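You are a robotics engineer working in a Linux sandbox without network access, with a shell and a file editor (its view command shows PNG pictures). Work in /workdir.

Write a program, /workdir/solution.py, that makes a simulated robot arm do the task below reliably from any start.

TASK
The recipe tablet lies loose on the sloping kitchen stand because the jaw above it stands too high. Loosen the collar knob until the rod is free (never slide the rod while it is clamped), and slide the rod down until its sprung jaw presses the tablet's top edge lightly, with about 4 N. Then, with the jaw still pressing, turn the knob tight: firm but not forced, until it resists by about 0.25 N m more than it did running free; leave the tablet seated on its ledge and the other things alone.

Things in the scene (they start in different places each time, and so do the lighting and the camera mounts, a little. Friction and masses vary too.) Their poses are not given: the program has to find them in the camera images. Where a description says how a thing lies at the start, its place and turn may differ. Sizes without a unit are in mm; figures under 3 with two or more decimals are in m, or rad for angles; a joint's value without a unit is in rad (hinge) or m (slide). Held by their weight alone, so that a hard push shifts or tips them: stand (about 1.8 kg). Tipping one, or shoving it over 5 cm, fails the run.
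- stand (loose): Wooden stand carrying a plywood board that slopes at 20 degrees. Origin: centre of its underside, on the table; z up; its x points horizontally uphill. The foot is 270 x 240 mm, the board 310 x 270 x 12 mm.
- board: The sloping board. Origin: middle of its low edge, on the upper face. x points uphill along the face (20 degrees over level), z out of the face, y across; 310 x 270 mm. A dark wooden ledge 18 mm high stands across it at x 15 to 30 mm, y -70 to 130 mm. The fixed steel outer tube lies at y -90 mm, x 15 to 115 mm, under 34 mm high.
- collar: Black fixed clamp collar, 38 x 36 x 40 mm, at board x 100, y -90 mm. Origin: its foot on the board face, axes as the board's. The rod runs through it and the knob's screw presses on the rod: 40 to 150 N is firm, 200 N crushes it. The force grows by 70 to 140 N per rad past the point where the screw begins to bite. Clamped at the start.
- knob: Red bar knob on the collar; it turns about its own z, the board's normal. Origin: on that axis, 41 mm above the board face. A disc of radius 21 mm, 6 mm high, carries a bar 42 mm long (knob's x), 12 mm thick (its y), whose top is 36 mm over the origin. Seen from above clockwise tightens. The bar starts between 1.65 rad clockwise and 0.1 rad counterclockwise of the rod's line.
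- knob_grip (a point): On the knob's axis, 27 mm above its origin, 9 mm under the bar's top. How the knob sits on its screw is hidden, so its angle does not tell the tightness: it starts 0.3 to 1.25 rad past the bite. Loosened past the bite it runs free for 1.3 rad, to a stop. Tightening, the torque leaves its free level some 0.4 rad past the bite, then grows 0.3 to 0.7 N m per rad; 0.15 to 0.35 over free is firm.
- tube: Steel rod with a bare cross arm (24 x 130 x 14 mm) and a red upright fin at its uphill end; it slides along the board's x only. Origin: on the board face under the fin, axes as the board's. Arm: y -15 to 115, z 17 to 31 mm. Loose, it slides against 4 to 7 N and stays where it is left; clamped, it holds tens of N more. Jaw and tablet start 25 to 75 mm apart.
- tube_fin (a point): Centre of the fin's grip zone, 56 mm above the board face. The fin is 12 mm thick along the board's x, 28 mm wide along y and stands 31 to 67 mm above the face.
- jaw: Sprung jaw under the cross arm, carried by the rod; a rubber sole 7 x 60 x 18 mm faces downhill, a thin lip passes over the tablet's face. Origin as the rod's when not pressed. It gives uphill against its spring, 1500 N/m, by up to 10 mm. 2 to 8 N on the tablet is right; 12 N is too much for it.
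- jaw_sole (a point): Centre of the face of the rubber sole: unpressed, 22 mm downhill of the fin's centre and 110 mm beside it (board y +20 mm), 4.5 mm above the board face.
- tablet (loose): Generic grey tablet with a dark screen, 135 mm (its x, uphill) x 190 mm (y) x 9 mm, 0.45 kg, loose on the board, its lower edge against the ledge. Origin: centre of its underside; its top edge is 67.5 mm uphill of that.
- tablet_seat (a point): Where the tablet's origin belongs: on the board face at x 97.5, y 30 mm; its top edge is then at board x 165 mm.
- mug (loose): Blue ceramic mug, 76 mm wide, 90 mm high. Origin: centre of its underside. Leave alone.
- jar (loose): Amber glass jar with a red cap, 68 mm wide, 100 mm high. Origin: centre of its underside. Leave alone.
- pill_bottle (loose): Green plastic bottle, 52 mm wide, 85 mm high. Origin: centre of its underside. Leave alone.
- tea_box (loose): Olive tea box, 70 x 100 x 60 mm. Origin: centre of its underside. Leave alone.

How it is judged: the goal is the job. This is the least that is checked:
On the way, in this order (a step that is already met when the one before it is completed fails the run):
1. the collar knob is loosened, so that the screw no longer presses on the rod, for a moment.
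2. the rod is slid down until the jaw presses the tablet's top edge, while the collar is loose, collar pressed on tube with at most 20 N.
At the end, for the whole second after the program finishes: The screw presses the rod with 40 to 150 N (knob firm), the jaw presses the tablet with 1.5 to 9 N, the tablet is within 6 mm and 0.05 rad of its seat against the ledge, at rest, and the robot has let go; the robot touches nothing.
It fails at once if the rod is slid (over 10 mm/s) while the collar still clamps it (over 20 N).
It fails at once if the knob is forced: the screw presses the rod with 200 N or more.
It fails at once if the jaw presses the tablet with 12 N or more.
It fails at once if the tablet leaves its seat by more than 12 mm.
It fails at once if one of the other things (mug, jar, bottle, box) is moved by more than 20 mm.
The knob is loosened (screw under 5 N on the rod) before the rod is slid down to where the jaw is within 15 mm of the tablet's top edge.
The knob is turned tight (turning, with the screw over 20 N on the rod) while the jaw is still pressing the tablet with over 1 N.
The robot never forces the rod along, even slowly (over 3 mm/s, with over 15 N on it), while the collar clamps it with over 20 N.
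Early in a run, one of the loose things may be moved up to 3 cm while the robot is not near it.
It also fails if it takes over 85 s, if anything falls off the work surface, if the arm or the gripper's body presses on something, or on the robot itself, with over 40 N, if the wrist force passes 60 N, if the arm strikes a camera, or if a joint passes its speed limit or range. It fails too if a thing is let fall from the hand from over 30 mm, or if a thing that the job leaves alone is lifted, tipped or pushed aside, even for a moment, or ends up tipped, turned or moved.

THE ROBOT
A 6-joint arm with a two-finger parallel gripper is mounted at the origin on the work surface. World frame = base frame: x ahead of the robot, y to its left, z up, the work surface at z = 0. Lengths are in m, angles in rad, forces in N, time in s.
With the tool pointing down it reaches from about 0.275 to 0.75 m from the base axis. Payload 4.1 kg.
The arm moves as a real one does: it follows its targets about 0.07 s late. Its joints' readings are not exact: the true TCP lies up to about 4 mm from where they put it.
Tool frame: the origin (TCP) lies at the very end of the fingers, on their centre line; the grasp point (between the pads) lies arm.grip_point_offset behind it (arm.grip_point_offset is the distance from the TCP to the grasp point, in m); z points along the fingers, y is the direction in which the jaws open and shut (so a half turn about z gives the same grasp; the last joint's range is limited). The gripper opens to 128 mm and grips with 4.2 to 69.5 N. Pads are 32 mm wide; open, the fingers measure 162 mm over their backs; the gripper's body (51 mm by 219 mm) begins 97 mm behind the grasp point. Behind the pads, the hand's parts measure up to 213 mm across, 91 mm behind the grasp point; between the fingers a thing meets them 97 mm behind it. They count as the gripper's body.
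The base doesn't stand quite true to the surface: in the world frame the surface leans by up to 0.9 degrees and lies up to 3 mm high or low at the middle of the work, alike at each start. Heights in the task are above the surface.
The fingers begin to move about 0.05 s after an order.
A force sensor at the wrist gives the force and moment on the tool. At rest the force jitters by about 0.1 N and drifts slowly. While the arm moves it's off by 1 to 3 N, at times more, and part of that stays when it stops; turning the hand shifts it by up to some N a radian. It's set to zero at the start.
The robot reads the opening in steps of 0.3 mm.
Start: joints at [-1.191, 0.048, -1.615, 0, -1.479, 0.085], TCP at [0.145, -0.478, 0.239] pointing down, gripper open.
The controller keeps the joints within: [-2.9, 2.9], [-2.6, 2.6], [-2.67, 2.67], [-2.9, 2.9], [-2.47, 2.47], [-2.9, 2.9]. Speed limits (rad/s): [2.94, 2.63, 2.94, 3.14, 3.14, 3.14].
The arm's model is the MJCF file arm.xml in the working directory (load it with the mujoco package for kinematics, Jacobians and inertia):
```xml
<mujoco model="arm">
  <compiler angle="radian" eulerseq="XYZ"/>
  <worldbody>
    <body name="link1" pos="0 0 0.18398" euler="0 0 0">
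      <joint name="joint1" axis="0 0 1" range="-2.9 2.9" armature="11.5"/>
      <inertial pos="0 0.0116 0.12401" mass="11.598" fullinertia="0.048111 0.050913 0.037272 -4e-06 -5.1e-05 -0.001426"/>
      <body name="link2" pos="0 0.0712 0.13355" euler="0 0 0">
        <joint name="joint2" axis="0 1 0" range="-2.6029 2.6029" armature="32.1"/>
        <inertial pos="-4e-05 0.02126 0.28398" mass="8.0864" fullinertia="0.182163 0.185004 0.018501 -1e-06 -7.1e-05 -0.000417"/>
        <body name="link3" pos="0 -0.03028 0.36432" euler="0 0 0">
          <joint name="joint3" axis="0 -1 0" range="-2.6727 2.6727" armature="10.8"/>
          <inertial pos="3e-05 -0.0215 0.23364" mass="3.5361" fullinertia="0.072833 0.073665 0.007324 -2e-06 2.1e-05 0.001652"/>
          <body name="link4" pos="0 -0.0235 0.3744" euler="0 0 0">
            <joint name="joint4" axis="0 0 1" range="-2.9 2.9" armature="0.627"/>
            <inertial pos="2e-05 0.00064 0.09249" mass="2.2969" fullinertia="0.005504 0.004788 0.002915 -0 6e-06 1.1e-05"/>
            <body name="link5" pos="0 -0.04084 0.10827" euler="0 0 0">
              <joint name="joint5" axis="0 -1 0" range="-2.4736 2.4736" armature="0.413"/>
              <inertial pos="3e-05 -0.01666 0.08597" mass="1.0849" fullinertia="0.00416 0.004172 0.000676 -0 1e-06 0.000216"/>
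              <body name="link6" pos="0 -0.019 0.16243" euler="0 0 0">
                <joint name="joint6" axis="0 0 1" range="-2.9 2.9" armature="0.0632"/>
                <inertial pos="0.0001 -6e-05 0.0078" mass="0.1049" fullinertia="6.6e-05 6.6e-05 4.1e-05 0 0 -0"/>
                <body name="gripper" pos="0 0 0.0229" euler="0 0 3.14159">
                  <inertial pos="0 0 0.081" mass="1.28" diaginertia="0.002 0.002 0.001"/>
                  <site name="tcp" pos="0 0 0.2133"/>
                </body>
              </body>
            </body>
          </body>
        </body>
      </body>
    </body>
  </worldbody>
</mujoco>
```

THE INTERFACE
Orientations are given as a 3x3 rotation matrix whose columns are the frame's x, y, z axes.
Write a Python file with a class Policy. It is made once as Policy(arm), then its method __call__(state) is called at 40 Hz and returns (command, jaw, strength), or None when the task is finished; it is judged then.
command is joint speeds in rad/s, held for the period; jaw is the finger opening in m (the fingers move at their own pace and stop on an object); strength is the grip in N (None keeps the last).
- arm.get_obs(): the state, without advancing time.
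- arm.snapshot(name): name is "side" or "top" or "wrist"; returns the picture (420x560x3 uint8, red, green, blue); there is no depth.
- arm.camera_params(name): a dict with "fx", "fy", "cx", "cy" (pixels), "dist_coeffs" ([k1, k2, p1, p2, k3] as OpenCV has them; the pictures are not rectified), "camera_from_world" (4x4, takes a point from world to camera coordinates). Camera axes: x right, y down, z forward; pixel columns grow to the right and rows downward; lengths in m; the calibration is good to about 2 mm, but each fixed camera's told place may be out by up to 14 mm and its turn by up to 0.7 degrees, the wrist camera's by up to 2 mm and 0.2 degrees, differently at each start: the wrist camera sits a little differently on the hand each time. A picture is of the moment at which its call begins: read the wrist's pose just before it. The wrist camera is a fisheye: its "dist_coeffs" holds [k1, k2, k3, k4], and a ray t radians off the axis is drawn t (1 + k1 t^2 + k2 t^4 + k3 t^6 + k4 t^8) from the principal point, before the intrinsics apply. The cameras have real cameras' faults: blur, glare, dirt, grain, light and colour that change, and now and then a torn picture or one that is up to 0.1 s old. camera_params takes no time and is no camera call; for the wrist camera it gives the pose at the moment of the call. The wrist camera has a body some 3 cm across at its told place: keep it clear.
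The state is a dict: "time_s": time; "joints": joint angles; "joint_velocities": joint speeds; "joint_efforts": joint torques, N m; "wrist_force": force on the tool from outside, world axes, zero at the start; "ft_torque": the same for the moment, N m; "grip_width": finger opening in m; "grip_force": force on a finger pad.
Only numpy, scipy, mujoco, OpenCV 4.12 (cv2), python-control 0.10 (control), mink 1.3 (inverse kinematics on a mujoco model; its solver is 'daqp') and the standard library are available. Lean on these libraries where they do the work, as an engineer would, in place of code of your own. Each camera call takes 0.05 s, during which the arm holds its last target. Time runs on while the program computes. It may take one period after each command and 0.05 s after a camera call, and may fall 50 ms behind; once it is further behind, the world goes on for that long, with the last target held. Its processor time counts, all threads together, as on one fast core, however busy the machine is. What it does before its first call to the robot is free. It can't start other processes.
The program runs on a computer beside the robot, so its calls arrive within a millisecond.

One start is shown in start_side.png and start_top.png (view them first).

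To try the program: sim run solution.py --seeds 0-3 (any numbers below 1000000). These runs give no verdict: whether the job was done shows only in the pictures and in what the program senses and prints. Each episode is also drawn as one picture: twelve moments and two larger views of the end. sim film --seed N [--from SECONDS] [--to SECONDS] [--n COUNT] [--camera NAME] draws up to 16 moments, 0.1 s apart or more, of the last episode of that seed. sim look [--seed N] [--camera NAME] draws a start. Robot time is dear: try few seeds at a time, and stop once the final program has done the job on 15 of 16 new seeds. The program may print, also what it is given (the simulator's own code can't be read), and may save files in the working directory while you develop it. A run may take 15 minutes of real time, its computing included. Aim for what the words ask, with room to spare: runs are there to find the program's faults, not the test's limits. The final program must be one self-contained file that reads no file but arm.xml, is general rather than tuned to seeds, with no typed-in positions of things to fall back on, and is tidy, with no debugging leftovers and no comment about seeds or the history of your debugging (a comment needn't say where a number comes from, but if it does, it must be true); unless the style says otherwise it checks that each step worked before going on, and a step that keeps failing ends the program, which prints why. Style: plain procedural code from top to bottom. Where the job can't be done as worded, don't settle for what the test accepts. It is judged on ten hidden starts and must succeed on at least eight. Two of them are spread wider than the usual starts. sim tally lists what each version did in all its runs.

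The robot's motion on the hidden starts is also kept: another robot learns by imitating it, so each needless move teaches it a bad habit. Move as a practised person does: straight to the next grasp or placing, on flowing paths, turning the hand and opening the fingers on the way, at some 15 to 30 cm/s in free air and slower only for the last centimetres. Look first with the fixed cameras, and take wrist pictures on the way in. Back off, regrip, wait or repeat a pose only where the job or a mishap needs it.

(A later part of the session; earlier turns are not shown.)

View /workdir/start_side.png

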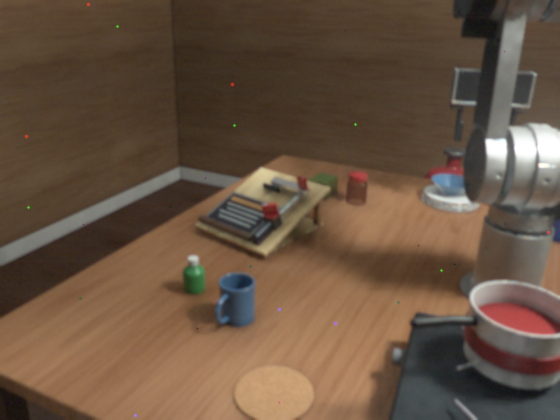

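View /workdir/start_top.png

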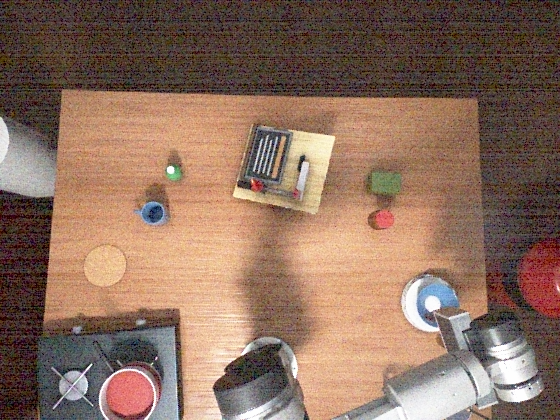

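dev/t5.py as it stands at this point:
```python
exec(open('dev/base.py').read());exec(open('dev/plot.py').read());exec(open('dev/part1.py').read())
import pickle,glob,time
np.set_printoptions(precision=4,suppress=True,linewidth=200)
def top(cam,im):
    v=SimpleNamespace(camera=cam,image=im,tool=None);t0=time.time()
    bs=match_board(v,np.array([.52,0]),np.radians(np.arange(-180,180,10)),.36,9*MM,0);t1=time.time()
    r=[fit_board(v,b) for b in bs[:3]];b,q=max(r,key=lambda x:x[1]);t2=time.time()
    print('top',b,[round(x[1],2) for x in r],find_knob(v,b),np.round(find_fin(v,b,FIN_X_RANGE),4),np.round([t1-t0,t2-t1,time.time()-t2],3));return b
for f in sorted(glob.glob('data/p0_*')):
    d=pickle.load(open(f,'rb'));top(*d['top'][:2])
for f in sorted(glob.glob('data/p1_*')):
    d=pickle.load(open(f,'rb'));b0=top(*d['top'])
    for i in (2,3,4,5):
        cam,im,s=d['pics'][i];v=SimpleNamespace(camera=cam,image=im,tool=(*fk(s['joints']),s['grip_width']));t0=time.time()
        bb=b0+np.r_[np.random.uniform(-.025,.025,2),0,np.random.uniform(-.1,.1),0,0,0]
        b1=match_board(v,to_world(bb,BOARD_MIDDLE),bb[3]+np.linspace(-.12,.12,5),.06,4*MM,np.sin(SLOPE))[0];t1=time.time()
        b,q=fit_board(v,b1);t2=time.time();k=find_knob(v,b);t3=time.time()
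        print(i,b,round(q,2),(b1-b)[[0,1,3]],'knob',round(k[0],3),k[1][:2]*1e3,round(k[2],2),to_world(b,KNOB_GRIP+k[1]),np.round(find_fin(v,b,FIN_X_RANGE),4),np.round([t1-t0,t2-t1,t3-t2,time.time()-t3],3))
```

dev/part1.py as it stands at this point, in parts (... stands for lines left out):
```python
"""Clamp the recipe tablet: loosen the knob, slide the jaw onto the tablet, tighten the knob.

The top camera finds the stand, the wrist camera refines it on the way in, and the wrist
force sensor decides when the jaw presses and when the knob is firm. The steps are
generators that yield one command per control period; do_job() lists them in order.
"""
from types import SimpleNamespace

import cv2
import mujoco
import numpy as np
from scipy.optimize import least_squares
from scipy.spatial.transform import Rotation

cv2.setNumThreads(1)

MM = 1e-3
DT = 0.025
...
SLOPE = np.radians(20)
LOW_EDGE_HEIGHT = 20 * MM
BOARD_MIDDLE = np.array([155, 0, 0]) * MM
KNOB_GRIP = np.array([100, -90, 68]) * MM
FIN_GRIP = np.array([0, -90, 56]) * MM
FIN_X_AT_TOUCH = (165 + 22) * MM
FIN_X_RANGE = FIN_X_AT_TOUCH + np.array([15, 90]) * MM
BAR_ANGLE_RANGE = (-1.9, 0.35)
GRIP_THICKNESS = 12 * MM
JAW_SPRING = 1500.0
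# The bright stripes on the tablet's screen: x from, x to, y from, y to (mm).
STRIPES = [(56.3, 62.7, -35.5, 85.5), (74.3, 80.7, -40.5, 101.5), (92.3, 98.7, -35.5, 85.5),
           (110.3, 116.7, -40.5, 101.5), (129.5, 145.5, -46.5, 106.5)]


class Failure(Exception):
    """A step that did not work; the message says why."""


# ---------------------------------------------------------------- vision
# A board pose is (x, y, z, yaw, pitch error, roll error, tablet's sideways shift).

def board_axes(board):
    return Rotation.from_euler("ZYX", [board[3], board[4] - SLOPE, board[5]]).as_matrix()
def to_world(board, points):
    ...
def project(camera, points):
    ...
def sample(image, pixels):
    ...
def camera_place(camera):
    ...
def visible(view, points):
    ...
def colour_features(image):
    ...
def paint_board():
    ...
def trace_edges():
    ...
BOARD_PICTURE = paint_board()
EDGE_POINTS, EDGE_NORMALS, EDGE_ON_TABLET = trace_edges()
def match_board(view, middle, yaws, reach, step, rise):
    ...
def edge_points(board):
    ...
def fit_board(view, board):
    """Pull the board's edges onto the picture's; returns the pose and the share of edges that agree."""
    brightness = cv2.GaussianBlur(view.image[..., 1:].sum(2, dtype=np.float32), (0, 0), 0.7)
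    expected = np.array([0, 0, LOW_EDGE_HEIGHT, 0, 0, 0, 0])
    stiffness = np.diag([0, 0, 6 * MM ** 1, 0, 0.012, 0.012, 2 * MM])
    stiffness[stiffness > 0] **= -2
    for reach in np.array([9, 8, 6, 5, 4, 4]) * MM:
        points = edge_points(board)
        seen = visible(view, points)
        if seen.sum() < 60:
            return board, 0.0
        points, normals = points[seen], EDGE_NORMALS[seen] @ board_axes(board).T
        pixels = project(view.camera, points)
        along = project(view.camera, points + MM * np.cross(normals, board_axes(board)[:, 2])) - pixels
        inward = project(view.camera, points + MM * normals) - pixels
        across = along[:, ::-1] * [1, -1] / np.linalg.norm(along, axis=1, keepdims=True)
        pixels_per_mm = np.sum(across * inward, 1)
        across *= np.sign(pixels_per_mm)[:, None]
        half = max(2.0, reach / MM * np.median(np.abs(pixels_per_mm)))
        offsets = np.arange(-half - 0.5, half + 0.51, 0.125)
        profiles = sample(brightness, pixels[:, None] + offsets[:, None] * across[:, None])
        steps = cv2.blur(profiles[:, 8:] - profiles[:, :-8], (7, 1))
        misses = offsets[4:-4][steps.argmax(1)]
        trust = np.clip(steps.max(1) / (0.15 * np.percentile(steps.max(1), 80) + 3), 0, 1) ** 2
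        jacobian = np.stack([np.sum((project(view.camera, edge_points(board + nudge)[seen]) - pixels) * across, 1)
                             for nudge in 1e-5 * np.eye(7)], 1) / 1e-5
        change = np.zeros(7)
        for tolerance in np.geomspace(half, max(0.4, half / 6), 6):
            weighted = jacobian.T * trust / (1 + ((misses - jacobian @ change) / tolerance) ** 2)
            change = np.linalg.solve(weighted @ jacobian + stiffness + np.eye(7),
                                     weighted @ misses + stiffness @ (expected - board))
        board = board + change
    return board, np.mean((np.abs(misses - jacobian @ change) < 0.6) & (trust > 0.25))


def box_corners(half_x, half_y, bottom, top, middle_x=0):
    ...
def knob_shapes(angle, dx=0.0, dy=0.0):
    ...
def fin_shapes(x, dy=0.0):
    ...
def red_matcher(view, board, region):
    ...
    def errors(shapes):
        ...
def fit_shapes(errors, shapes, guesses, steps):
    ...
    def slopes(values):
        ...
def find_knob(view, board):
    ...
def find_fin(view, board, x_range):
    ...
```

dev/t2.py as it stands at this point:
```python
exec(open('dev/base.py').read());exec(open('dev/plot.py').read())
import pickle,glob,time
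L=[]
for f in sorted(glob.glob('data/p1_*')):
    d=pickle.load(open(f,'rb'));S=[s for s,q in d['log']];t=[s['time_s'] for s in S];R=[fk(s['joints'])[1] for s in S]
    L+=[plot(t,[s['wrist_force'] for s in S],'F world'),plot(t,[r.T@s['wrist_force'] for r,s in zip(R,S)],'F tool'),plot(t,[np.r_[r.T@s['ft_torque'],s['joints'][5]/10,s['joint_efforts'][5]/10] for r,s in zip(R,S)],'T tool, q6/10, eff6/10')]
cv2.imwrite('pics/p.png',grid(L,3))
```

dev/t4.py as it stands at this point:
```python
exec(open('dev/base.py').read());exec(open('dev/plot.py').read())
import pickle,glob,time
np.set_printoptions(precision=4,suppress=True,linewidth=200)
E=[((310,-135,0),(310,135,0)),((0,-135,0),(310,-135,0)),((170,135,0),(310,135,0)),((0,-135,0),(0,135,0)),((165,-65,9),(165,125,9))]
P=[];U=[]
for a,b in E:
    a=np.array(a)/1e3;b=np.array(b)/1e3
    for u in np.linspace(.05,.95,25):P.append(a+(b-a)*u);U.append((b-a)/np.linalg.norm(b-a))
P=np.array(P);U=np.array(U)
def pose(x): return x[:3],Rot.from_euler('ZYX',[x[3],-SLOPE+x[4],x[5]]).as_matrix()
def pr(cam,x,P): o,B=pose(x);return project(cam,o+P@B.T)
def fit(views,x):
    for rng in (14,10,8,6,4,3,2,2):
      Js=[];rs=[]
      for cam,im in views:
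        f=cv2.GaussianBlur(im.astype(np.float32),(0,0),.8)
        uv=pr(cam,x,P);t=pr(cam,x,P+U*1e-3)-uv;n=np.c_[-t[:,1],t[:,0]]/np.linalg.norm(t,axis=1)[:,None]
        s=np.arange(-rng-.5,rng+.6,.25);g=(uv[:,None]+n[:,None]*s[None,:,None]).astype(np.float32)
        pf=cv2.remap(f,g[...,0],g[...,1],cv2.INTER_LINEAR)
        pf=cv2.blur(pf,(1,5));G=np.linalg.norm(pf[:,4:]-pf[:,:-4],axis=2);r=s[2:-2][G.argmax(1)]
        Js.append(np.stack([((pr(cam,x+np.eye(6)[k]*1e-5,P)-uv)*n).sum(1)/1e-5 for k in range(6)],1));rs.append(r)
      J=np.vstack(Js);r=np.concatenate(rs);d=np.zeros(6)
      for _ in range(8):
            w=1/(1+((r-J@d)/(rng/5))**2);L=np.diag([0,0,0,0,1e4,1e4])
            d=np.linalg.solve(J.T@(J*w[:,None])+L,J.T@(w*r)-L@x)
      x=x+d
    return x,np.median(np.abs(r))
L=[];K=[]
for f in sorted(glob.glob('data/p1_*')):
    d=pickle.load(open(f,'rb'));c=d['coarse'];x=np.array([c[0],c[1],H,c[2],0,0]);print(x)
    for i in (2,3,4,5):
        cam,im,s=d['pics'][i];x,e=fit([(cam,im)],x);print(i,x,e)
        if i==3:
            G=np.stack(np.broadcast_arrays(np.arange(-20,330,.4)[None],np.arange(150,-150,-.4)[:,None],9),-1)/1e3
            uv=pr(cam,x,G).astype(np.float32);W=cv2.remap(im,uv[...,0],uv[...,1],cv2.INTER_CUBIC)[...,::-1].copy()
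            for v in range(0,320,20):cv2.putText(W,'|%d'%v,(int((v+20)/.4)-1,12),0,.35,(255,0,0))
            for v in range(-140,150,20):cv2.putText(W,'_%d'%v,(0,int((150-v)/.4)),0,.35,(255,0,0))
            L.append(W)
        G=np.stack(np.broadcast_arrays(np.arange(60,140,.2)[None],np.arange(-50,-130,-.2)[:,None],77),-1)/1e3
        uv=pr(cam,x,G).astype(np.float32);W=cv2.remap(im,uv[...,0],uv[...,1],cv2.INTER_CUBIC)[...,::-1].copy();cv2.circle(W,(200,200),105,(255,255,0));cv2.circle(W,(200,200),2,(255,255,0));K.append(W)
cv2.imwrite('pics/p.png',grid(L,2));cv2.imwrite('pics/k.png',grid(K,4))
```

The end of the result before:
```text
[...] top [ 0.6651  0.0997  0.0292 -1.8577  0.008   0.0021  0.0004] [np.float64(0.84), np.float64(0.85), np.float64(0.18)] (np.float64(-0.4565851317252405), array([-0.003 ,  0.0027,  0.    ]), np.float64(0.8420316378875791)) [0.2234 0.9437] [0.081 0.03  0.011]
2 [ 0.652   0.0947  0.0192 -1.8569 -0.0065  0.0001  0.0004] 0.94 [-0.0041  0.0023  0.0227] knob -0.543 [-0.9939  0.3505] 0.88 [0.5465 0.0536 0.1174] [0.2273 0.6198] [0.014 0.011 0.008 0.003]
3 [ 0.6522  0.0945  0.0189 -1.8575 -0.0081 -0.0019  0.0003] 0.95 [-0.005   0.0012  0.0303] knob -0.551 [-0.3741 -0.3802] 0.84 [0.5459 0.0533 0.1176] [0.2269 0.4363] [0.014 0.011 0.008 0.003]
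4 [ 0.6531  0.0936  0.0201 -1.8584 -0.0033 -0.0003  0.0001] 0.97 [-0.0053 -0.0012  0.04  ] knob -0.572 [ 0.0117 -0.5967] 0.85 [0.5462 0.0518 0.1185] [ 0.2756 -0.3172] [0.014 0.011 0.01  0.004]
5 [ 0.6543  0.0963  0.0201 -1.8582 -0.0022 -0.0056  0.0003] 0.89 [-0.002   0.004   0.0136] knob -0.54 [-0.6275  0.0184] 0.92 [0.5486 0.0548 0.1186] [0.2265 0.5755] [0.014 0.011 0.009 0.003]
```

```bash
cd /workdir; python3 - <<'E'
s=open('dev/part1.py').read()
s=s.replace("from types import SimpleNamespace\n\nimport cv2\n","from itertools import product\nfrom types import SimpleNamespace\n\nimport cv2\nimport mink\n").replace("6 * MM ** 1","6 * MM")
s=s.replace('''

class Failure''','''
# The job.
JAW_FORCE = 4.0
EXTRA_TORQUE = 0.25
LOOSEN_TURN = 1.42      # beyond the deepest start (1.25 rad), short of the nearest stop (1.6 rad)
LONGEST_TIGHTEN = 2.45  # the longest free run plus the slowest climb to the extra torque

# The motion.
OPENING = 50 * MM
CLEAR = 38 * MM         # the grasp point's height over a grip at which the fingers pass over it
HOVER = 110 * MM
TRAVEL_SPEED = 0.28
TURN_SPEED = 2.0
WRIST_LIMIT = 2.82
JOINT_SPEED_LIMIT = 2.45
YIELD = 0.5 * MM        # how fast the hand gives way to a side force, m/s per N


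class Failure''')
open('dev/part1.py','w').write(s)
E
cat > dev/part2.py <<'E'

def take_view(robot, name):
    state, camera = robot.arm.get_obs(), robot.arm.camera_params(name)
    tool = (*forward(robot, state["joints"]), state["grip_width"]) if name == "wrist" else None
    return SimpleNamespace(camera=camera, image=robot.arm.snapshot(name), tool=tool)


def survey(robot):
    """The board, the bar's angle and the fin's place, as the top camera sees them."""
    for _ in range(6):
        view = take_view(robot, "top")
        rough = match_board(view, (0.52, 0), np.radians(np.arange(-180, 180, 10)), 0.36, 9 * MM, 0)
        board, agreement = max((fit_board(view, guess) for guess in rough[:3]), key=lambda fit: fit[1])
        fin_x, fin_quality = find_fin(view, board, FIN_X_RANGE)
        if agreement > 0.5 and fin_quality > 0.4:
            angle = np.clip(find_knob(view, board)[0], *BAR_ANGLE_RANGE)
            return SimpleNamespace(board=board, knob=to_world(board, KNOB_GRIP), angle=angle, fin_x=fin_x)
        yield from wait(robot, 0.2)
    raise Failure("the top camera does not find the stand")


def refine(robot, scene):
    """Update the scene from a wrist picture; returns whether the picture was good enough."""
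    view = take_view(robot, "wrist")
    yaws = scene.board[3] + np.linspace(-0.12, 0.12, 5)
    rough = match_board(view, to_world(scene.board, BOARD_MIDDLE), yaws, 60 * MM, 4 * MM, np.sin(SLOPE))
    board, agreement = fit_board(view, rough[0])
    if agreement < 0.6:
        return False
    angle, offset, quality = find_knob(view, board)
    if quality < 0.6 or np.linalg.norm(offset) > 4 * MM:
        return False
    scene.board, scene.knob, scene.angle = board, to_world(board, KNOB_GRIP + offset), angle
    if visible(view, to_world(board, fin_shapes(scene.fin_x)[0][0])).all():
        fin_x, quality = find_fin(view, board, scene.fin_x + np.array([-12, 13]) * MM)
        if quality > 0.7:
            scene.fin_x = fin_x
    return True


# ---------------------------------------------------------------- motion and force
# A hand pose is (grasp point x, y, z, tilt about x, tilt about y, heading of the pads).
# Strokes are smooth displacements of that pose; where they overlap, the path rounds the corner.

def connect(arm, state):
    model = mujoco.MjModel.from_xml_path("arm.xml")
    robot = SimpleNamespace(
        arm=arm, state=state, model=model, data=mujoco.MjData(model), command=mink.Configuration(model),
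        task=mink.FrameTask("tcp", "site", position_cost=1.0, orientation_cost=1.0),
        strokes=[], jaw=OPENING, strength=10.0, in_air=True, air_samples=[],
        bias=np.zeros(7), zero=np.zeros(4), loads=[np.zeros(4)])
    robot.command.update(state["joints"])
    place, robot.start_axes = forward(robot, state["joints"])
    robot.place = place - arm.grip_point_offset * robot.start_axes[:, 2]
    heading = np.arctan2(robot.start_axes[1, 0], robot.start_axes[0, 0])
    robot.pose = np.array([*robot.place, *tilt_towards(-robot.start_axes[:, 2]), heading])
    return robot


def forward(robot, joints):
    robot.data.qpos[:] = joints
    mujoco.mj_kinematics(robot.model, robot.data)
    return robot.data.site_xpos[0].copy(), robot.data.site_xmat[0].reshape(3, 3).copy()


def tilt_towards(up):
    return np.array([-up[1], up[0]]) / np.sinc(np.arccos(min(up[2], 1.0)) / np.pi)


def solve_joints(robot, configuration, pose, rounds):
    axes = (Rotation.from_rotvec([*pose[3:5], 0]) * Rotation.from_euler("ZX", [pose[5], np.pi])).as_matrix()
    tip = pose[:3] + robot.arm.grip_point_offset * axes[:, 2]
    robot.task.set_target(mink.SE3.from_rotation_and_translation(mink.SO3.from_matrix(axes), tip))
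    for _ in range(rounds):
        configuration.integrate_inplace(mink.solve_ik(configuration, [robot.task], 1.0, "daqp", damping=1e-5), 1.0)
    return configuration.q


def pose_over(board, point, heading, height=0.0):
    """The hand square to the board, `height` along its normal over a world point."""
    normal = board_axes(board)[:, 2]
    return np.array([*(point + height * normal), *tilt_towards(normal), heading])


def headings_within_limits(robot, board, point, angle, turn):
    """The equivalent headings for pads at `angle` on the board from which the wrist can turn by `turn`."""
    azimuth = np.arctan2(point[1], point[0])
    trial = mink.Configuration(robot.model, np.array([azimuth, -0.2, -1.7, 0, -1.6, 0]) * [1, -1, 1, 1, 1, 1])
    neutral = azimuth + solve_joints(robot, trial, pose_over(board, point, azimuth), 8)[5]
    headings = board[3] + angle + np.pi * np.arange(-3, 4)
    return [h for h in headings if max(abs(neutral - h), abs(neutral - h - turn)) < WRIST_LIMIT]


def plan_headings(robot, scene):
    """The headings for loosening and for the fin that take the least turning over the whole job."""
    fin = to_world(scene.board, FIN_GRIP + [scene.fin_x, 0, 0])
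    plans = product(headings_within_limits(robot, scene.board, scene.knob, scene.angle, LOOSEN_TURN),
                    headings_within_limits(robot, scene.board, fin, np.pi / 2, 0),
                    headings_within_limits(robot, scene.board, scene.knob, scene.angle + LOOSEN_TURN,
                                           -LONGEST_TIGHTEN))
    return min(plans, key=lambda plan: abs(plan[0] - robot.pose[5]) + abs(plan[1] - plan[0] - LOOSEN_TURN)
               + abs(plan[2] - plan[1]))[:2]


def destination(robot):
    return robot.pose + sum(stroke.change * stroke.shares.sum() for stroke in robot.strokes)


def stroke_to(robot, goal, speed, ramp, at_least=0.0):
    """Add a stroke that carries the hand on to `goal`; returns its duration."""
    change = goal - destination(robot)
    cruise = max(np.linalg.norm(change[:3]) / speed, np.linalg.norm(change[3:]) / TURN_SPEED, ramp, at_least - ramp)
    count = int(np.ceil((cruise + ramp) / DT))
    times = (np.arange(count) + 0.5) * DT
    shares = 1 - np.cos(np.pi * np.minimum(np.minimum(times, times[::-1]) / ramp, 1))
    robot.strokes.append(SimpleNamespace(change=change, shares=shares / shares.sum()))
    return count * DT


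def bias_terms(robot, axes):
    """The sensor's offset turns with the hand, so its error is linear in the change of the hand's axes."""
    change = axes - robot.start_axes
    terms = np.zeros((4, 7))
    terms[:3, :3] = change
    terms[3, 3:] = change[:2, :2].ravel()
    return terms


def learn_bias(robot):
    """Fit that error to all readings taken in free air so far."""
    terms, readings = map(np.array, zip(*robot.air_samples))
    terms, readings = terms - terms.mean(0), readings - readings.mean(0)
    terms = terms.reshape(-1, 7)
    robot.bias = np.linalg.solve(terms.T @ terms + 0.1 * np.eye(7), terms.T @ readings.ravel())


def load(robot, periods=1):
    """Recent force on the hand (world axes) and torque about its axis (counterclockwise from above)."""
    return np.mean([reading - terms @ robot.bias for terms, reading in robot.loads[-periods:]], 0) - robot.zero


def tare(robot, periods):
    learn_bias(robot)
    robot.zero = robot.zero + load(robot, periods)


def tick(robot, velocity=(0, 0, 0), turn_rate=0.0):
    """One control period: advance the strokes plus the given speeds, then read the sensors."""
    robot.pose = robot.pose + DT * np.array([*velocity, 0, 0, turn_rate])
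    for stroke in robot.strokes:
        robot.pose += stroke.change * stroke.shares[0]
        stroke.shares = stroke.shares[1:]
    robot.strokes = [stroke for stroke in robot.strokes if len(stroke.shares)]
    joints = robot.command.q
    speeds = (solve_joints(robot, robot.command, robot.pose, 2) - joints) / DT
    speeds /= max(1.0, np.abs(speeds).max() / JOINT_SPEED_LIMIT)
    robot.command.update(joints + speeds * DT)
    robot.state = yield speeds, robot.jaw, robot.strength
    tip, axes = forward(robot, robot.state["joints"])
    robot.place = tip - robot.arm.grip_point_offset * axes[:, 2]
    reading = np.array([*robot.state["wrist_force"], -axes[:, 2] @ robot.state["ft_torque"]])
    robot.loads.append((bias_terms(robot, axes), reading))
    if robot.in_air:
        robot.air_samples.append(robot.loads[-1])


def wait(robot, seconds):
    for _ in range(round(seconds / DT)):
        yield from tick(robot)


def give_way(robot, directions=np.eye(3)):
    """The velocity at which the hand yields to the force on it along the given unit directions."""
    force = directions @ load(robot)[:3]
    if np.linalg.norm(force) > 30:
        raise Failure("the hand is jammed against something")
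    return YIELD * (force - np.clip(force, -0.5, 0.5)) @ directions


def finish_descent(robot):
    """Let the strokes run out; backs off and returns False if a finger lands on something."""
    tare(robot, 8)
    up = -forward(robot, robot.state["joints"])[1][:, 2]
    while robot.strokes:
        yield from tick(robot)
        if load(robot, 2)[:3] @ up > 9:
            robot.strokes = []
            del robot.air_samples[-6:]
            yield from lift_off(robot, 0)
            return False
    return True


def grasp(robot, strength):
    """Close gently, centring the hand on the part, then squeeze; returns whether the part is held."""
    robot.strength = 8.0
    robot.jaw = GRIP_THICKNESS + 12 * MM
    yield from wait(robot, 0.2)
    tare(robot, 4)
    robot.in_air = False
    for _ in range(14):
        robot.jaw = max(robot.jaw - 1.5 * MM, 0.0)
        yield from tick(robot, give_way(robot))
    for robot.strength in np.linspace(robot.strength, strength, 8):
        robot.jaw = 0.0
        yield from tick(robot, give_way(robot))
    return abs(robot.state["grip_width"] - GRIP_THICKNESS) < 3 * MM


def lift_off(robot, lead):
    """Open the fingers and rise clear of the part; returns `lead` seconds before the rise ends."""
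    robot.jaw = OPENING
    while robot.state["grip_width"] < GRIP_THICKNESS + 10 * MM:
        yield from tick(robot)
    goal = robot.pose.copy()
    goal[:3] -= CLEAR * forward(robot, robot.state["joints"])[1][:, 2]
    robot.in_air = True
    yield from wait(robot, stroke_to(robot, goal, 0.2, 0.25) - lead)


def hop_and_grasp(robot, board, point, heading, strength):
    """Go from the part in hand over to `point` in one arc and grasp what is there."""
    yield from lift_off(robot, 0.2)
    yield from wait(robot, stroke_to(robot, pose_over(board, point, heading, CLEAR), 0.25, 0.3) - 0.2)
    stroke_to(robot, pose_over(board, point, heading), 0.12, 0.3)
    return (yield from finish_descent(robot)) and (yield from grasp(robot, strength))


# ---------------------------------------------------------------- the job

def reach_knob(robot, scene):
    """Sweep to the knob, correcting the path from wrist pictures on the way down, and grasp it."""
    heading = plan_headings(robot, scene)[0]
    hover = pose_over(scene.board, scene.knob, heading, HOVER)
    arch = np.array([0, 0, max(0.0, 0.3 - hover[2]), 0, 0, 0])
    stroke_to(robot, robot.pose + np.array([0, 0, hover[2] - robot.pose[2], 0, 0, 0]) + arch, 0.15, 0.5)
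    yield from wait(robot, stroke_to(robot, hover + arch, TRAVEL_SPEED, 0.6) - 0.7)
    stroke_to(robot, hover, 0.15, 0.4)
    yield from wait(robot, 0.7)
    for attempt in range(6):
        if refine(robot, scene):
            heading = plan_headings(robot, scene)[0]
            yield from wait(robot, stroke_to(robot, pose_over(scene.board, scene.knob, heading, CLEAR), 0.2, 0.3))
            if refine(robot, scene):
                heading += (scene.board[3] + scene.angle - heading + np.pi / 2) % np.pi - np.pi / 2
                stroke_to(robot, pose_over(scene.board, scene.knob, heading), 0.12, 0.3)
                if (yield from finish_descent(robot)) and (yield from grasp(robot, 45.0)):
                    return
                yield from lift_off(robot, 0)
        yield from wait(robot, 0.2)
    raise Failure("could not grasp the knob")


def loosen(robot, scene, turn):
    """Turn the held knob counterclockwise by `turn`, or up to its stop."""
    goal = robot.pose + [0, 0, 0, 0, 0, turn]
    start = robot.pose[5]
    stroke_to(robot, goal, 1, 0.3, at_least=turn / 1.2 + 0.3)
    torques = []
    while robot.strokes:
        yield from tick(robot, give_way(robot))
        torques.append(-load(robot, 3)[3])
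        if torques[-1] > 1.3 or (len(torques) > 30 and torques[-1] > min(torques[16:]) + 0.25):
            robot.strokes = []
    for _ in range(5):
        yield from tick(robot, give_way(robot))
    scene.knob, scene.angle = robot.place, scene.angle + robot.pose[5] - start


def slide_jaw(robot, scene):
    """Slide the held fin downhill until the jaw presses with JAW_FORCE; False if the rod is not free."""
    axes = board_axes(scene.board).T
    uphill = axes[0]
    touch = scene.knob @ uphill + FIN_X_AT_TOUCH - KNOB_GRIP[0]
    speed, gaps, forces = 0.0, [], []
    while True:
        gap = robot.pose[:3] @ uphill - touch
        wanted = np.clip(4.0 * (gap - 10 * MM), 6 * MM, 70 * MM) if len(gaps) > 14 else 6 * MM
        speed = min(wanted, speed + 0.25 * DT)
        yield from tick(robot, give_way(robot, axes[1:]) - speed * uphill)
        gaps.append(gap)
        forces.append(load(robot)[:3] @ uphill)
        sliding = [f for g, f in zip(gaps, forces) if 4 * MM < g < 11 * MM]
        if gap > 4 * MM:
            if np.mean(forces[-3:]) > 13:
                return False
        elif np.mean(forces[-3:]) - np.median(sliding) > JAW_FORCE - 0.8:
            break
        if gap < -8 * MM:
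            raise Failure("the jaw meets no resistance where the tablet should be")
    for _ in range(8):
        yield from tick(robot, give_way(robot, axes[1:]))
    print(f"slide: friction {np.median(sliding):.2f} final {load(robot, 4)[:3] @ uphill:.2f} gap {gap * 1e3:.2f} {1e3 * (robot.place @ uphill - touch):.2f}")
    return True


def tighten(robot):
    """Turn the held knob clockwise until it resists by EXTRA_TORQUE more than it did running free."""
    start, rate, extra, free = robot.pose[5], 0.0, 0.0, []
    while extra < EXTRA_TORQUE - 0.02:
        turned = start - robot.pose[5]
        if turned > LONGEST_TIGHTEN:
            raise Failure("the knob does not tighten")
        rate = min(np.interp(extra, [0.05, 0.2], [1.0, 0.35]), rate + 5 * DT)
        yield from tick(robot, give_way(robot), -rate)
        if 0.25 < turned < 0.6:
            free.append(load(robot)[3])
        elif free:
            extra = load(robot, 3)[3] - np.median(free)
    for _ in range(8):
        yield from tick(robot, give_way(robot))
    print(f"tighten: free {np.median(free):.3f} final {load(robot, 4)[3]:.3f} turned {turned:.2f}")


def do_job(arm, state):
    robot = connect(arm, state)
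    scene = yield from survey(robot)
    print(scene)
    fin_heading = plan_headings(robot, scene)[1]
    yield from reach_knob(robot, scene)
    print(scene, robot.place)
    yield from loosen(robot, scene, LOOSEN_TURN)
    print(scene.knob)
    fin = scene.knob + board_axes(scene.board) @ (FIN_GRIP + [scene.fin_x, 0, 0] - KNOB_GRIP)
    heading = min(headings_within_limits(robot, scene.board, fin, np.pi / 2, 0), key=lambda h: abs(h - fin_heading))
    if not (yield from hop_and_grasp(robot, scene.board, fin, heading, 30.0)):
        raise Failure("could not grasp the fin")
    if not (yield from slide_jaw(robot, scene)):
        raise Failure("the rod is not free")
    heading = min(headings_within_limits(robot, scene.board, scene.knob, scene.angle, -LONGEST_TIGHTEN),
                  key=lambda h: abs(h - robot.pose[5]))
    if not (yield from hop_and_grasp(robot, scene.board, scene.knob, heading, 45.0)):
        raise Failure("could not grasp the knob again")
    yield from tighten(robot)
    yield from lift_off(robot, 0)
    yield from wait(robot, 0.1)


class Policy:
    def __init__(self, arm):
        self.arm = arm
        self.job = None

    def __call__(self, state):
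        try:
            if self.job is None:
                self.job = do_job(self.arm, state)
                return next(self.job)
            return self.job.send(state)
        except Failure as failure:
            print("Gave up:", failure)
        except StopIteration:
            pass
        return None
E
cat > dev/logger.py <<'E'

# ---- development logger
import pickle, time as _time, sys as _sys
_LOG={'rows':[],'views':[]}; _R=[None]
_tick=tick
def tick(robot,*a,**k):
    _R[0]=robot
    f=_sys._getframe(1);names=[]
    while f is not None and f.f_code.co_name!='__call__': names.append(f.f_code.co_name);f=f.f_back
    yield from _tick(robot,*a,**k)
    _LOG['rows'].append(dict(st=robot.state,pose=robot.pose.copy(),place=robot.place.copy(),load=load(robot),q=robot.command.q,ph=names,jaw=robot.jaw,bias=robot.bias.copy()))
_tv=take_view
def take_view(robot,name):
    v=_tv(robot,name);_LOG['views'].append((robot.state['time_s'],v));return v
_sv=survey
def survey(robot):
    s=yield from _sv(robot);_LOG['scene']=s;return s
_P=Policy
class Policy(_P):
    def __call__(s,st):
        r=super().__call__(st)
        if r is None:
            take_view(_R[0],'wrist');take_view(_R[0],'top')
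            n='/workdir/data/r_%d.pkl'%_time.time_ns();pickle.dump(_LOG,open(n,'wb'));print('LOG',n)
        return r
E
cat dev/part1.py dev/part2.py > solution.py
cat > dev/run.sh <<'E'
cd /workdir; cat solution.py dev/logger.py > dev/logged.py; sim run dev/logged.py --seeds $1 | tee data/last.txt; cat data/last.txt >> data/all.txt
E
cat > dev/show.py <<'E'
exec(open('solution.py').read());exec(open('dev/plot.py').read())
import pickle,re,sys
L=[]
fs=re.findall(r'LOG (\S+)',open('data/last.txt').read())
if len(sys.argv)>1: fs=[fs[int(i)] for i in sys.argv[1:]]
for f in fs:
    d=pickle.load(open(f,'rb'));R=d['rows'];B=board_axes(d['scene'].board)
    t=np.array([r['st']['time_s'] for r in R]);ld=np.array([r['load'] for r in R]);F=ld[:,:3]@B
    pl=(np.array([r['place'] for r in R])-d['scene'].knob)@B*1e3;pc=(np.array([r['pose'][:3] for r in R])-d['scene'].knob)@B*1e3;w=np.array([r['st']['grip_width'] for r in R])
    def seg(n):
        i=[k for k,r in enumerate(R) if n in r['ph']]
        return slice(max(0,i[0]-35),i[-1]+20) if i else slice(0,len(R))
    a,b,c=seg('loosen'),seg('slide_jaw'),seg('tighten')
    L+=[plot(t[k],np.c_[F[k],ld[k,3]*20,np.minimum(w[k]*1e3-12,10)],n+' Fxyz(rgb) 20*Tz(k) width',h=400) for n,k in (('loosen',a),('slide',b),('tighten',c))]
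cv2.imwrite('pics/p.png',grid(L,3))
E
bash dev/run.sh 0-1; python3 dev/show.py
```

```text
seed 0: ran (20.07 s, 0.12 s of it while the program computed)
  peaks (forces smoothed over 0.04 s; joint_speed as a share of its limit): {'wrist_N': 9.8, 'joint_speed': 0.38}
  printed:
    namespace(board=array([ 6.05250305e-01,  9.71915125e-02,  2.88104090e-02, -1.91822310e+00,
            5.24129191e-03,  2.32412402e-03,  1.10607764e-04]), knob=array([0.49620455, 0.0608525 , 0.12634245]), angle=np.float64(0.1537940242324252), fin_x=np.float64(0.23624297260004387))
    namespace(board=array([ 5.98952769e-01,  9.52185654e-02,  2.10639667e-02, -1.90736467e+00,
           -2.51207564e-03, -1.67586025e-03,  1.26555889e-04]), knob=array([0.49117933, 0.05866529, 0.11936658]), angle=np.float64(-0.11812011549291633), fin_x=np.float64(0.23624297260004387)) [0.49141195 0.05934329 0.12014549]
    [0.49282276 0.05973322 0.11976549]
    slide: friction 4.70 final 8.56 gap -3.37 -3.37
    tighten: free 0.059 final 0.299 turned 1.56
    LOG /workdir/data/r_1799213889604381485.pkl
seed 1: ran (20.62 s, 0.12 s of it while the program computed)
  peaks (forces smoothed over 0.04 s; joint_speed as a share of its limit): {'wrist_N': 8.94, 'joint_speed': 0.57}
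  printed:
    namespace(board=array([ 5.11496974e-01,  1.53069906e-01,  2.06614095e-02, -1.25499871e+00,
            2.37930824e-03,  5.51203585e-04, -1.79955053e-04]), knob=array([0.44795095, 0.05765372, 0.11854733]), angle=np.float64(-0.9354467267451163), fin_x=np.float64(0.23944751340247736))
    namespace(board=array([ 5.16877129e-01,  1.33461637e-01,  1.90777575e-02, -1.25533997e+00,
           -2.12309962e-03, -4.80595615e-03,  2.95998447e-04]), knob=array([0.45325384, 0.03854892, 0.11778502]), angle=np.float64(-1.012318474664394), fin_x=np.float64(0.23944751340247736)) [0.45503219 0.03879823 0.11955971]
    [0.45557692 0.03870731 0.11947499]
    slide: friction 4.98 final 8.78 gap -4.35 -3.78
    tighten: free 0.131 final 0.381 turned 0.90
    LOG /workdir/data/r_1799213890153405793.pkl
seed 0 drawn, picture: /workdir/pics/film_14_0.png
seed 1 drawn, picture: /workdir/pics/film_14_1.png
2 run
```

View /workdir/pics/p.png

View /workdir/pics/film_14_0.png

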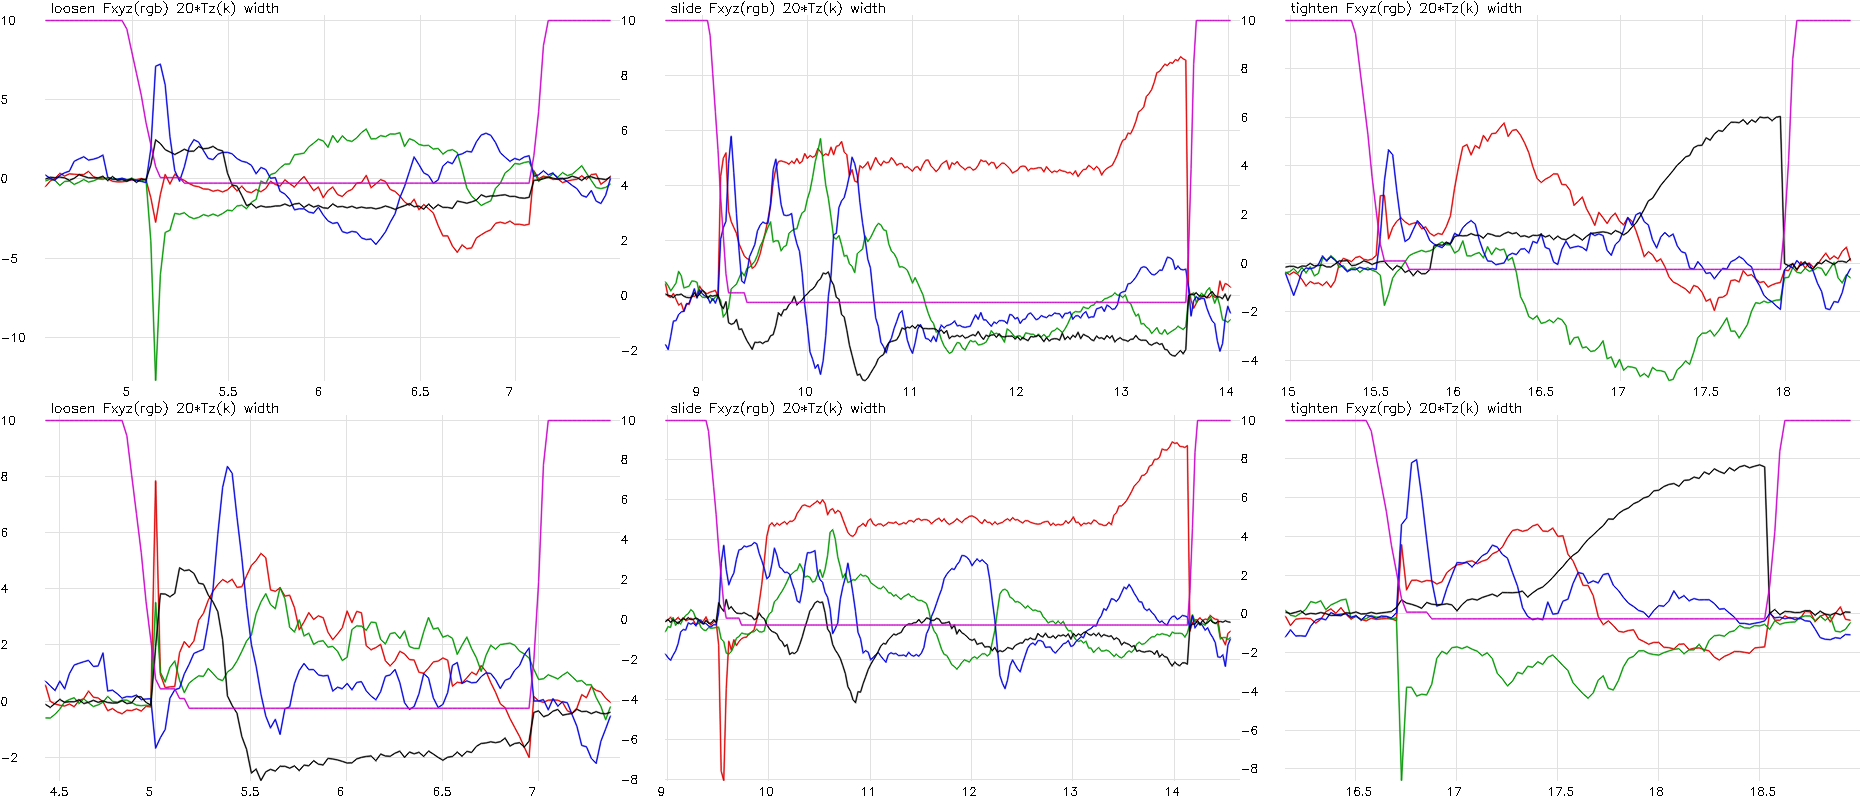

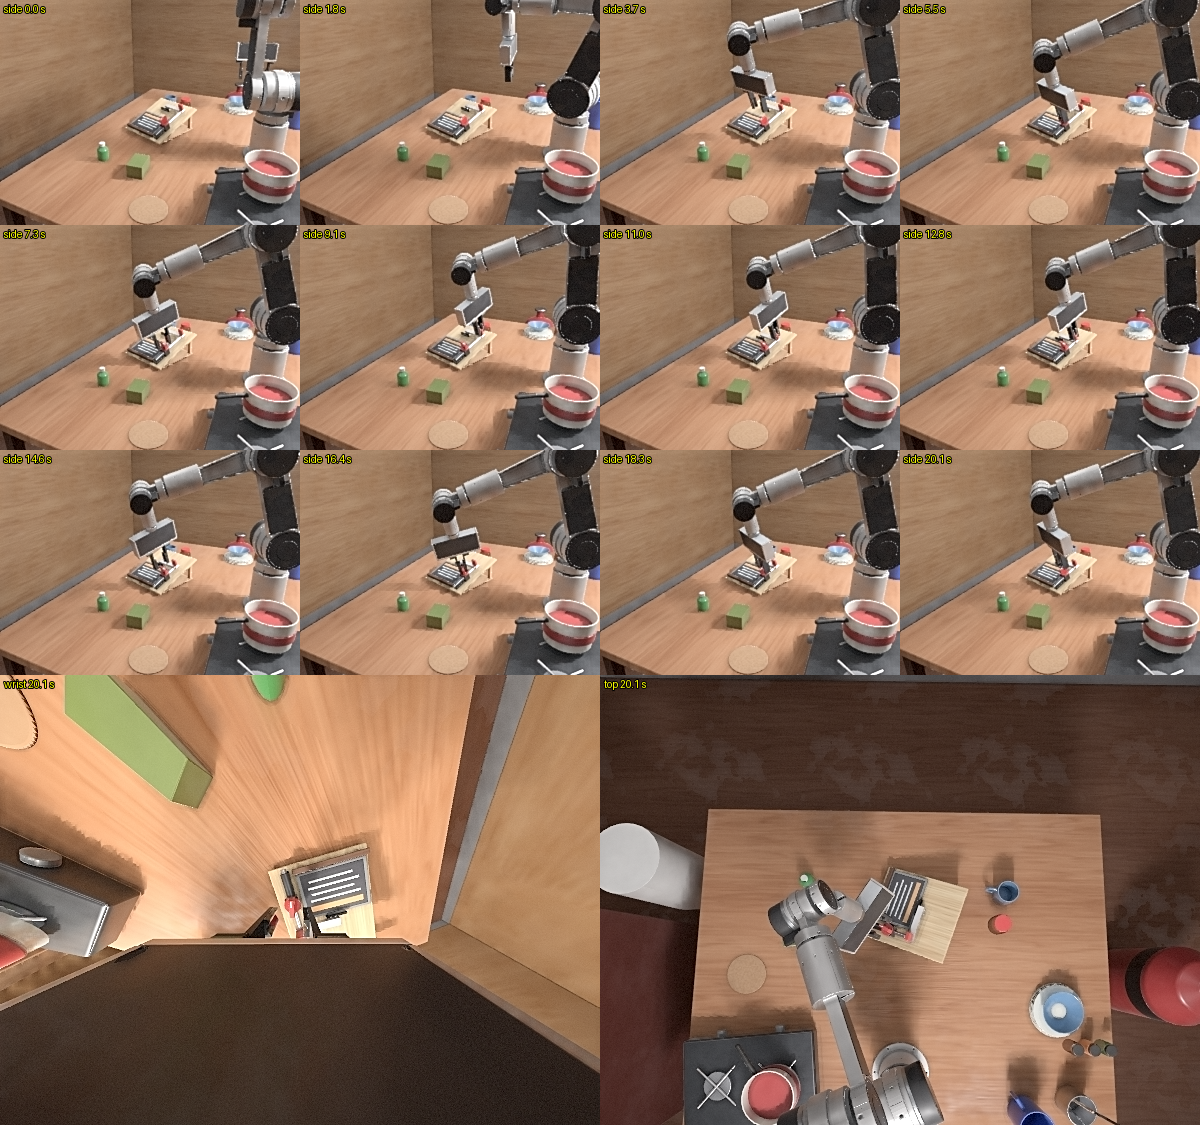

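```bash
cd /workdir; cat > dev/show2.py <<'E'
exec(open('solution.py').read());exec(open('dev/plot.py').read())
import pickle,re,sys
L=[]
fs=re.findall(r'LOG (\S+)',open('data/last.txt').read())
if len(sys.argv)>1: fs=[fs[int(i)] for i in sys.argv[1:]]
m=mujoco.MjModel.from_xml_path('arm.xml');rb=SimpleNamespace(model=m,data=mujoco.MjData(m))
for f in fs:
    d=pickle.load(open(f,'rb'));R=d['rows'];B=board_axes(d['scene'].board)
    ld=np.array([r['load'] for r in R]);F=ld[:,:3]@B;t=np.array([r['st']['time_s'] for r in R])
    X=np.array([B.T@forward(rb,r['st']['joints'])[1][:,0] for r in R]);phi=np.unwrap(np.arctan2(X[:,1],X[:,0]))
    I=lambda n:[k for k,r in enumerate(R) if r['ph'][0]==n or n in r['ph'][:2]]
    a,c,b=I('loosen'),I('tighten'),I('slide_jaw')
    ph=np.r_[phi[a]-phi[a[0]],phi[c]-phi[c[0]]+phi[a[-1]]-phi[a[0]]]
    L.append(plot(ph,ld[a+c,3],'Tz vs angle from start; phi0=%.2f'%phi[a[0]],w=480))
    x=(np.array([r['place'] for r in R])-d['scene'].knob)@B[:,0]*1e3-87;b=[k for k in b if x[k]<16]
    L.append(plot(x[b],F[b,0],'Fx vs gap',w=480))
cv2.imwrite('pics/p2.png',grid(L,4))
E
python3 dev/show2.py; cat > dev/views.py <<'E'
exec(open('solution.py').read());exec(open('dev/plot.py').read())
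import pickle,re,sys
np.set_printoptions(precision=4,suppress=True,linewidth=200)
fs=re.findall(r'LOG (\S+)',open('data/last.txt').read());K=[];W=[]
if len(sys.argv)>1: fs=[fs[int(i)] for i in sys.argv[1:]]
for f in fs:
    d=pickle.load(open(f,'rb'));b0=d['scene'].board
    for t,v in d['views']:
        if v.tool is None: continue
        b=match_board(v,to_world(b0,BOARD_MIDDLE),b0[3]+np.linspace(-.12,.12,5),.06,4*MM,np.sin(SLOPE))[0];b,q=fit_board(v,b)
        print(round(t,2),round(q,2),to_world(b,KNOB_GRIP),b[3:])
        G=np.stack(np.broadcast_arrays(np.arange(60,140,.25)[None],np.arange(-50,-130,-.25)[:,None],77),-1)/1e3
        im=cv2.remap(v.image,project(v.camera,to_world(b,G)).astype(np.float32),None,cv2.INTER_CUBIC)[...,::-1].copy()
        if t<8:
            a,o,kq=find_knob(v,b);print('   knob',round(a,3),o*1e3,round(kq,2))
            c=np.array([[21,6],[21,-6],[-21,-6],[-21,6]])@np.array([[np.cos(a),np.sin(a)],[-np.sin(a),np.cos(a)]])+o[:2]*1e3
            cv2.polylines(im,[(c*[4,-4]+160).astype(np.int32)],True,(255,255,0));K.append(im)
        W.append(v.image[60:300,130:450,::-1])
cv2.imwrite('pics/k.png',np.vstack([grid(K,6),grid(W,6)]))
E
python3 dev/views.py
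```

View /workdir/pics/p2.png

View /workdir/pics/k.png

```text
3.22 0.99 [0.4906 0.0584 0.1196] [-1.908  -0.0011 -0.0004  0.0002]
   knob -0.085 [-0.3799  0.6078  0.    ] 0.93
3.97 0.96 [0.4908 0.0585 0.1195] [-1.9076 -0.0025 -0.0013  0.0001]
   knob -0.119 [-0.3192  0.2625  0.    ] 0.91
18.67 0.94 [0.4891 0.058  0.1188] [-1.9055  0.0012 -0.0026  0.0003]
3.08 0.91 [0.4532 0.0381 0.1173] [-1.2553 -0.0027 -0.0035  0.0002]
   knob -0.982 [0.1554 0.0248 0.    ] 0.82
3.85 0.89 [0.4535 0.0388 0.1178] [-1.2553 -0.0022 -0.0051  0.0003]
   knob -1.012 [ 0.138  -0.2519  0.    ] 0.8
19.23 0.9 [0.4533 0.0376 0.1178] [-1.257   0.0027 -0.0031  0.0004]
```

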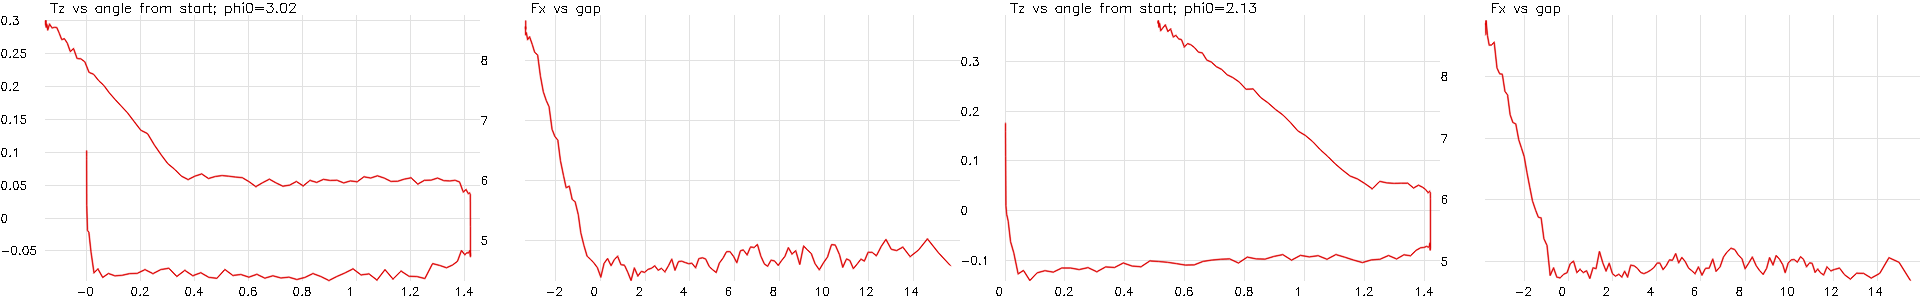

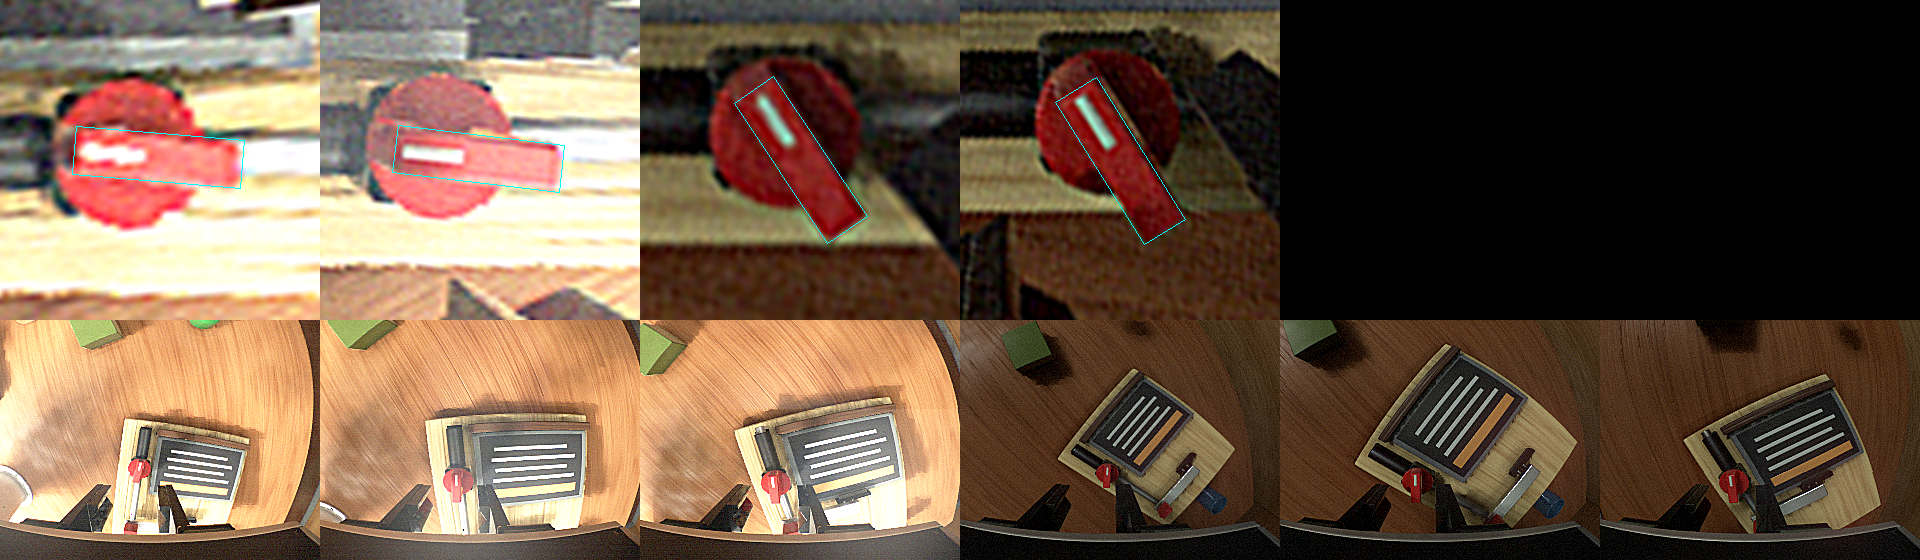

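```bash
cd /workdir; cat solution.py > dev/probe2.py; cat >> dev/probe2.py <<'E'
def do_job(arm,state):
    robot=connect(arm,state);scene=yield from survey(robot);yield from reach_knob(robot,scene)
    h0=robot.pose[5];rows=[]
    def rec(): rows.append((robot.pose[5]-h0,robot.state['joints'][5],load(robot)[3]))
    q0=robot.state['joints'][5]
    while robot.state['joints'][5]>-2.83 and (robot.pose[5]-h0<1.2 or load(robot,2)[3]>-0.25):
        yield from tick(robot,give_way(robot),0.6);rec()
    while load(robot,3)[3]<0.33 and robot.pose[5]-h0>-0.6:
        yield from tick(robot,give_way(robot),-0.6);rec()
    for i in range(60):
        yield from tick(robot,give_way(robot),0.6);rec()
    r=np.array(rows);r[:,1]=q0-r[:,1];np.save('/workdir/data/stop.npy',r);print(r[:,1].max(),r[:,2].min())
E
sim run dev/probe2.py --seeds 0; python3 -c "
exec(open('dev/plot.py').read());r=np.load('data/stop.npy');cv2.imwrite('pics/p2.png',plot(r[:,1],r[:,2],w=1100,h=500))"
```

View /workdir/pics/p2.png

```text
seed 0: ran (14.84 s, 0.12 s of it while the program computed)
  peaks (forces smoothed over 0.04 s; joint_speed as a share of its limit): {'wrist_N': 9.8, 'joint_speed': 0.31}
  printed:
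    1.7014279919520834 -1.1386595523471565
seed 0 drawn, picture: /workdir/pics/film_15_0.png
1 run
```

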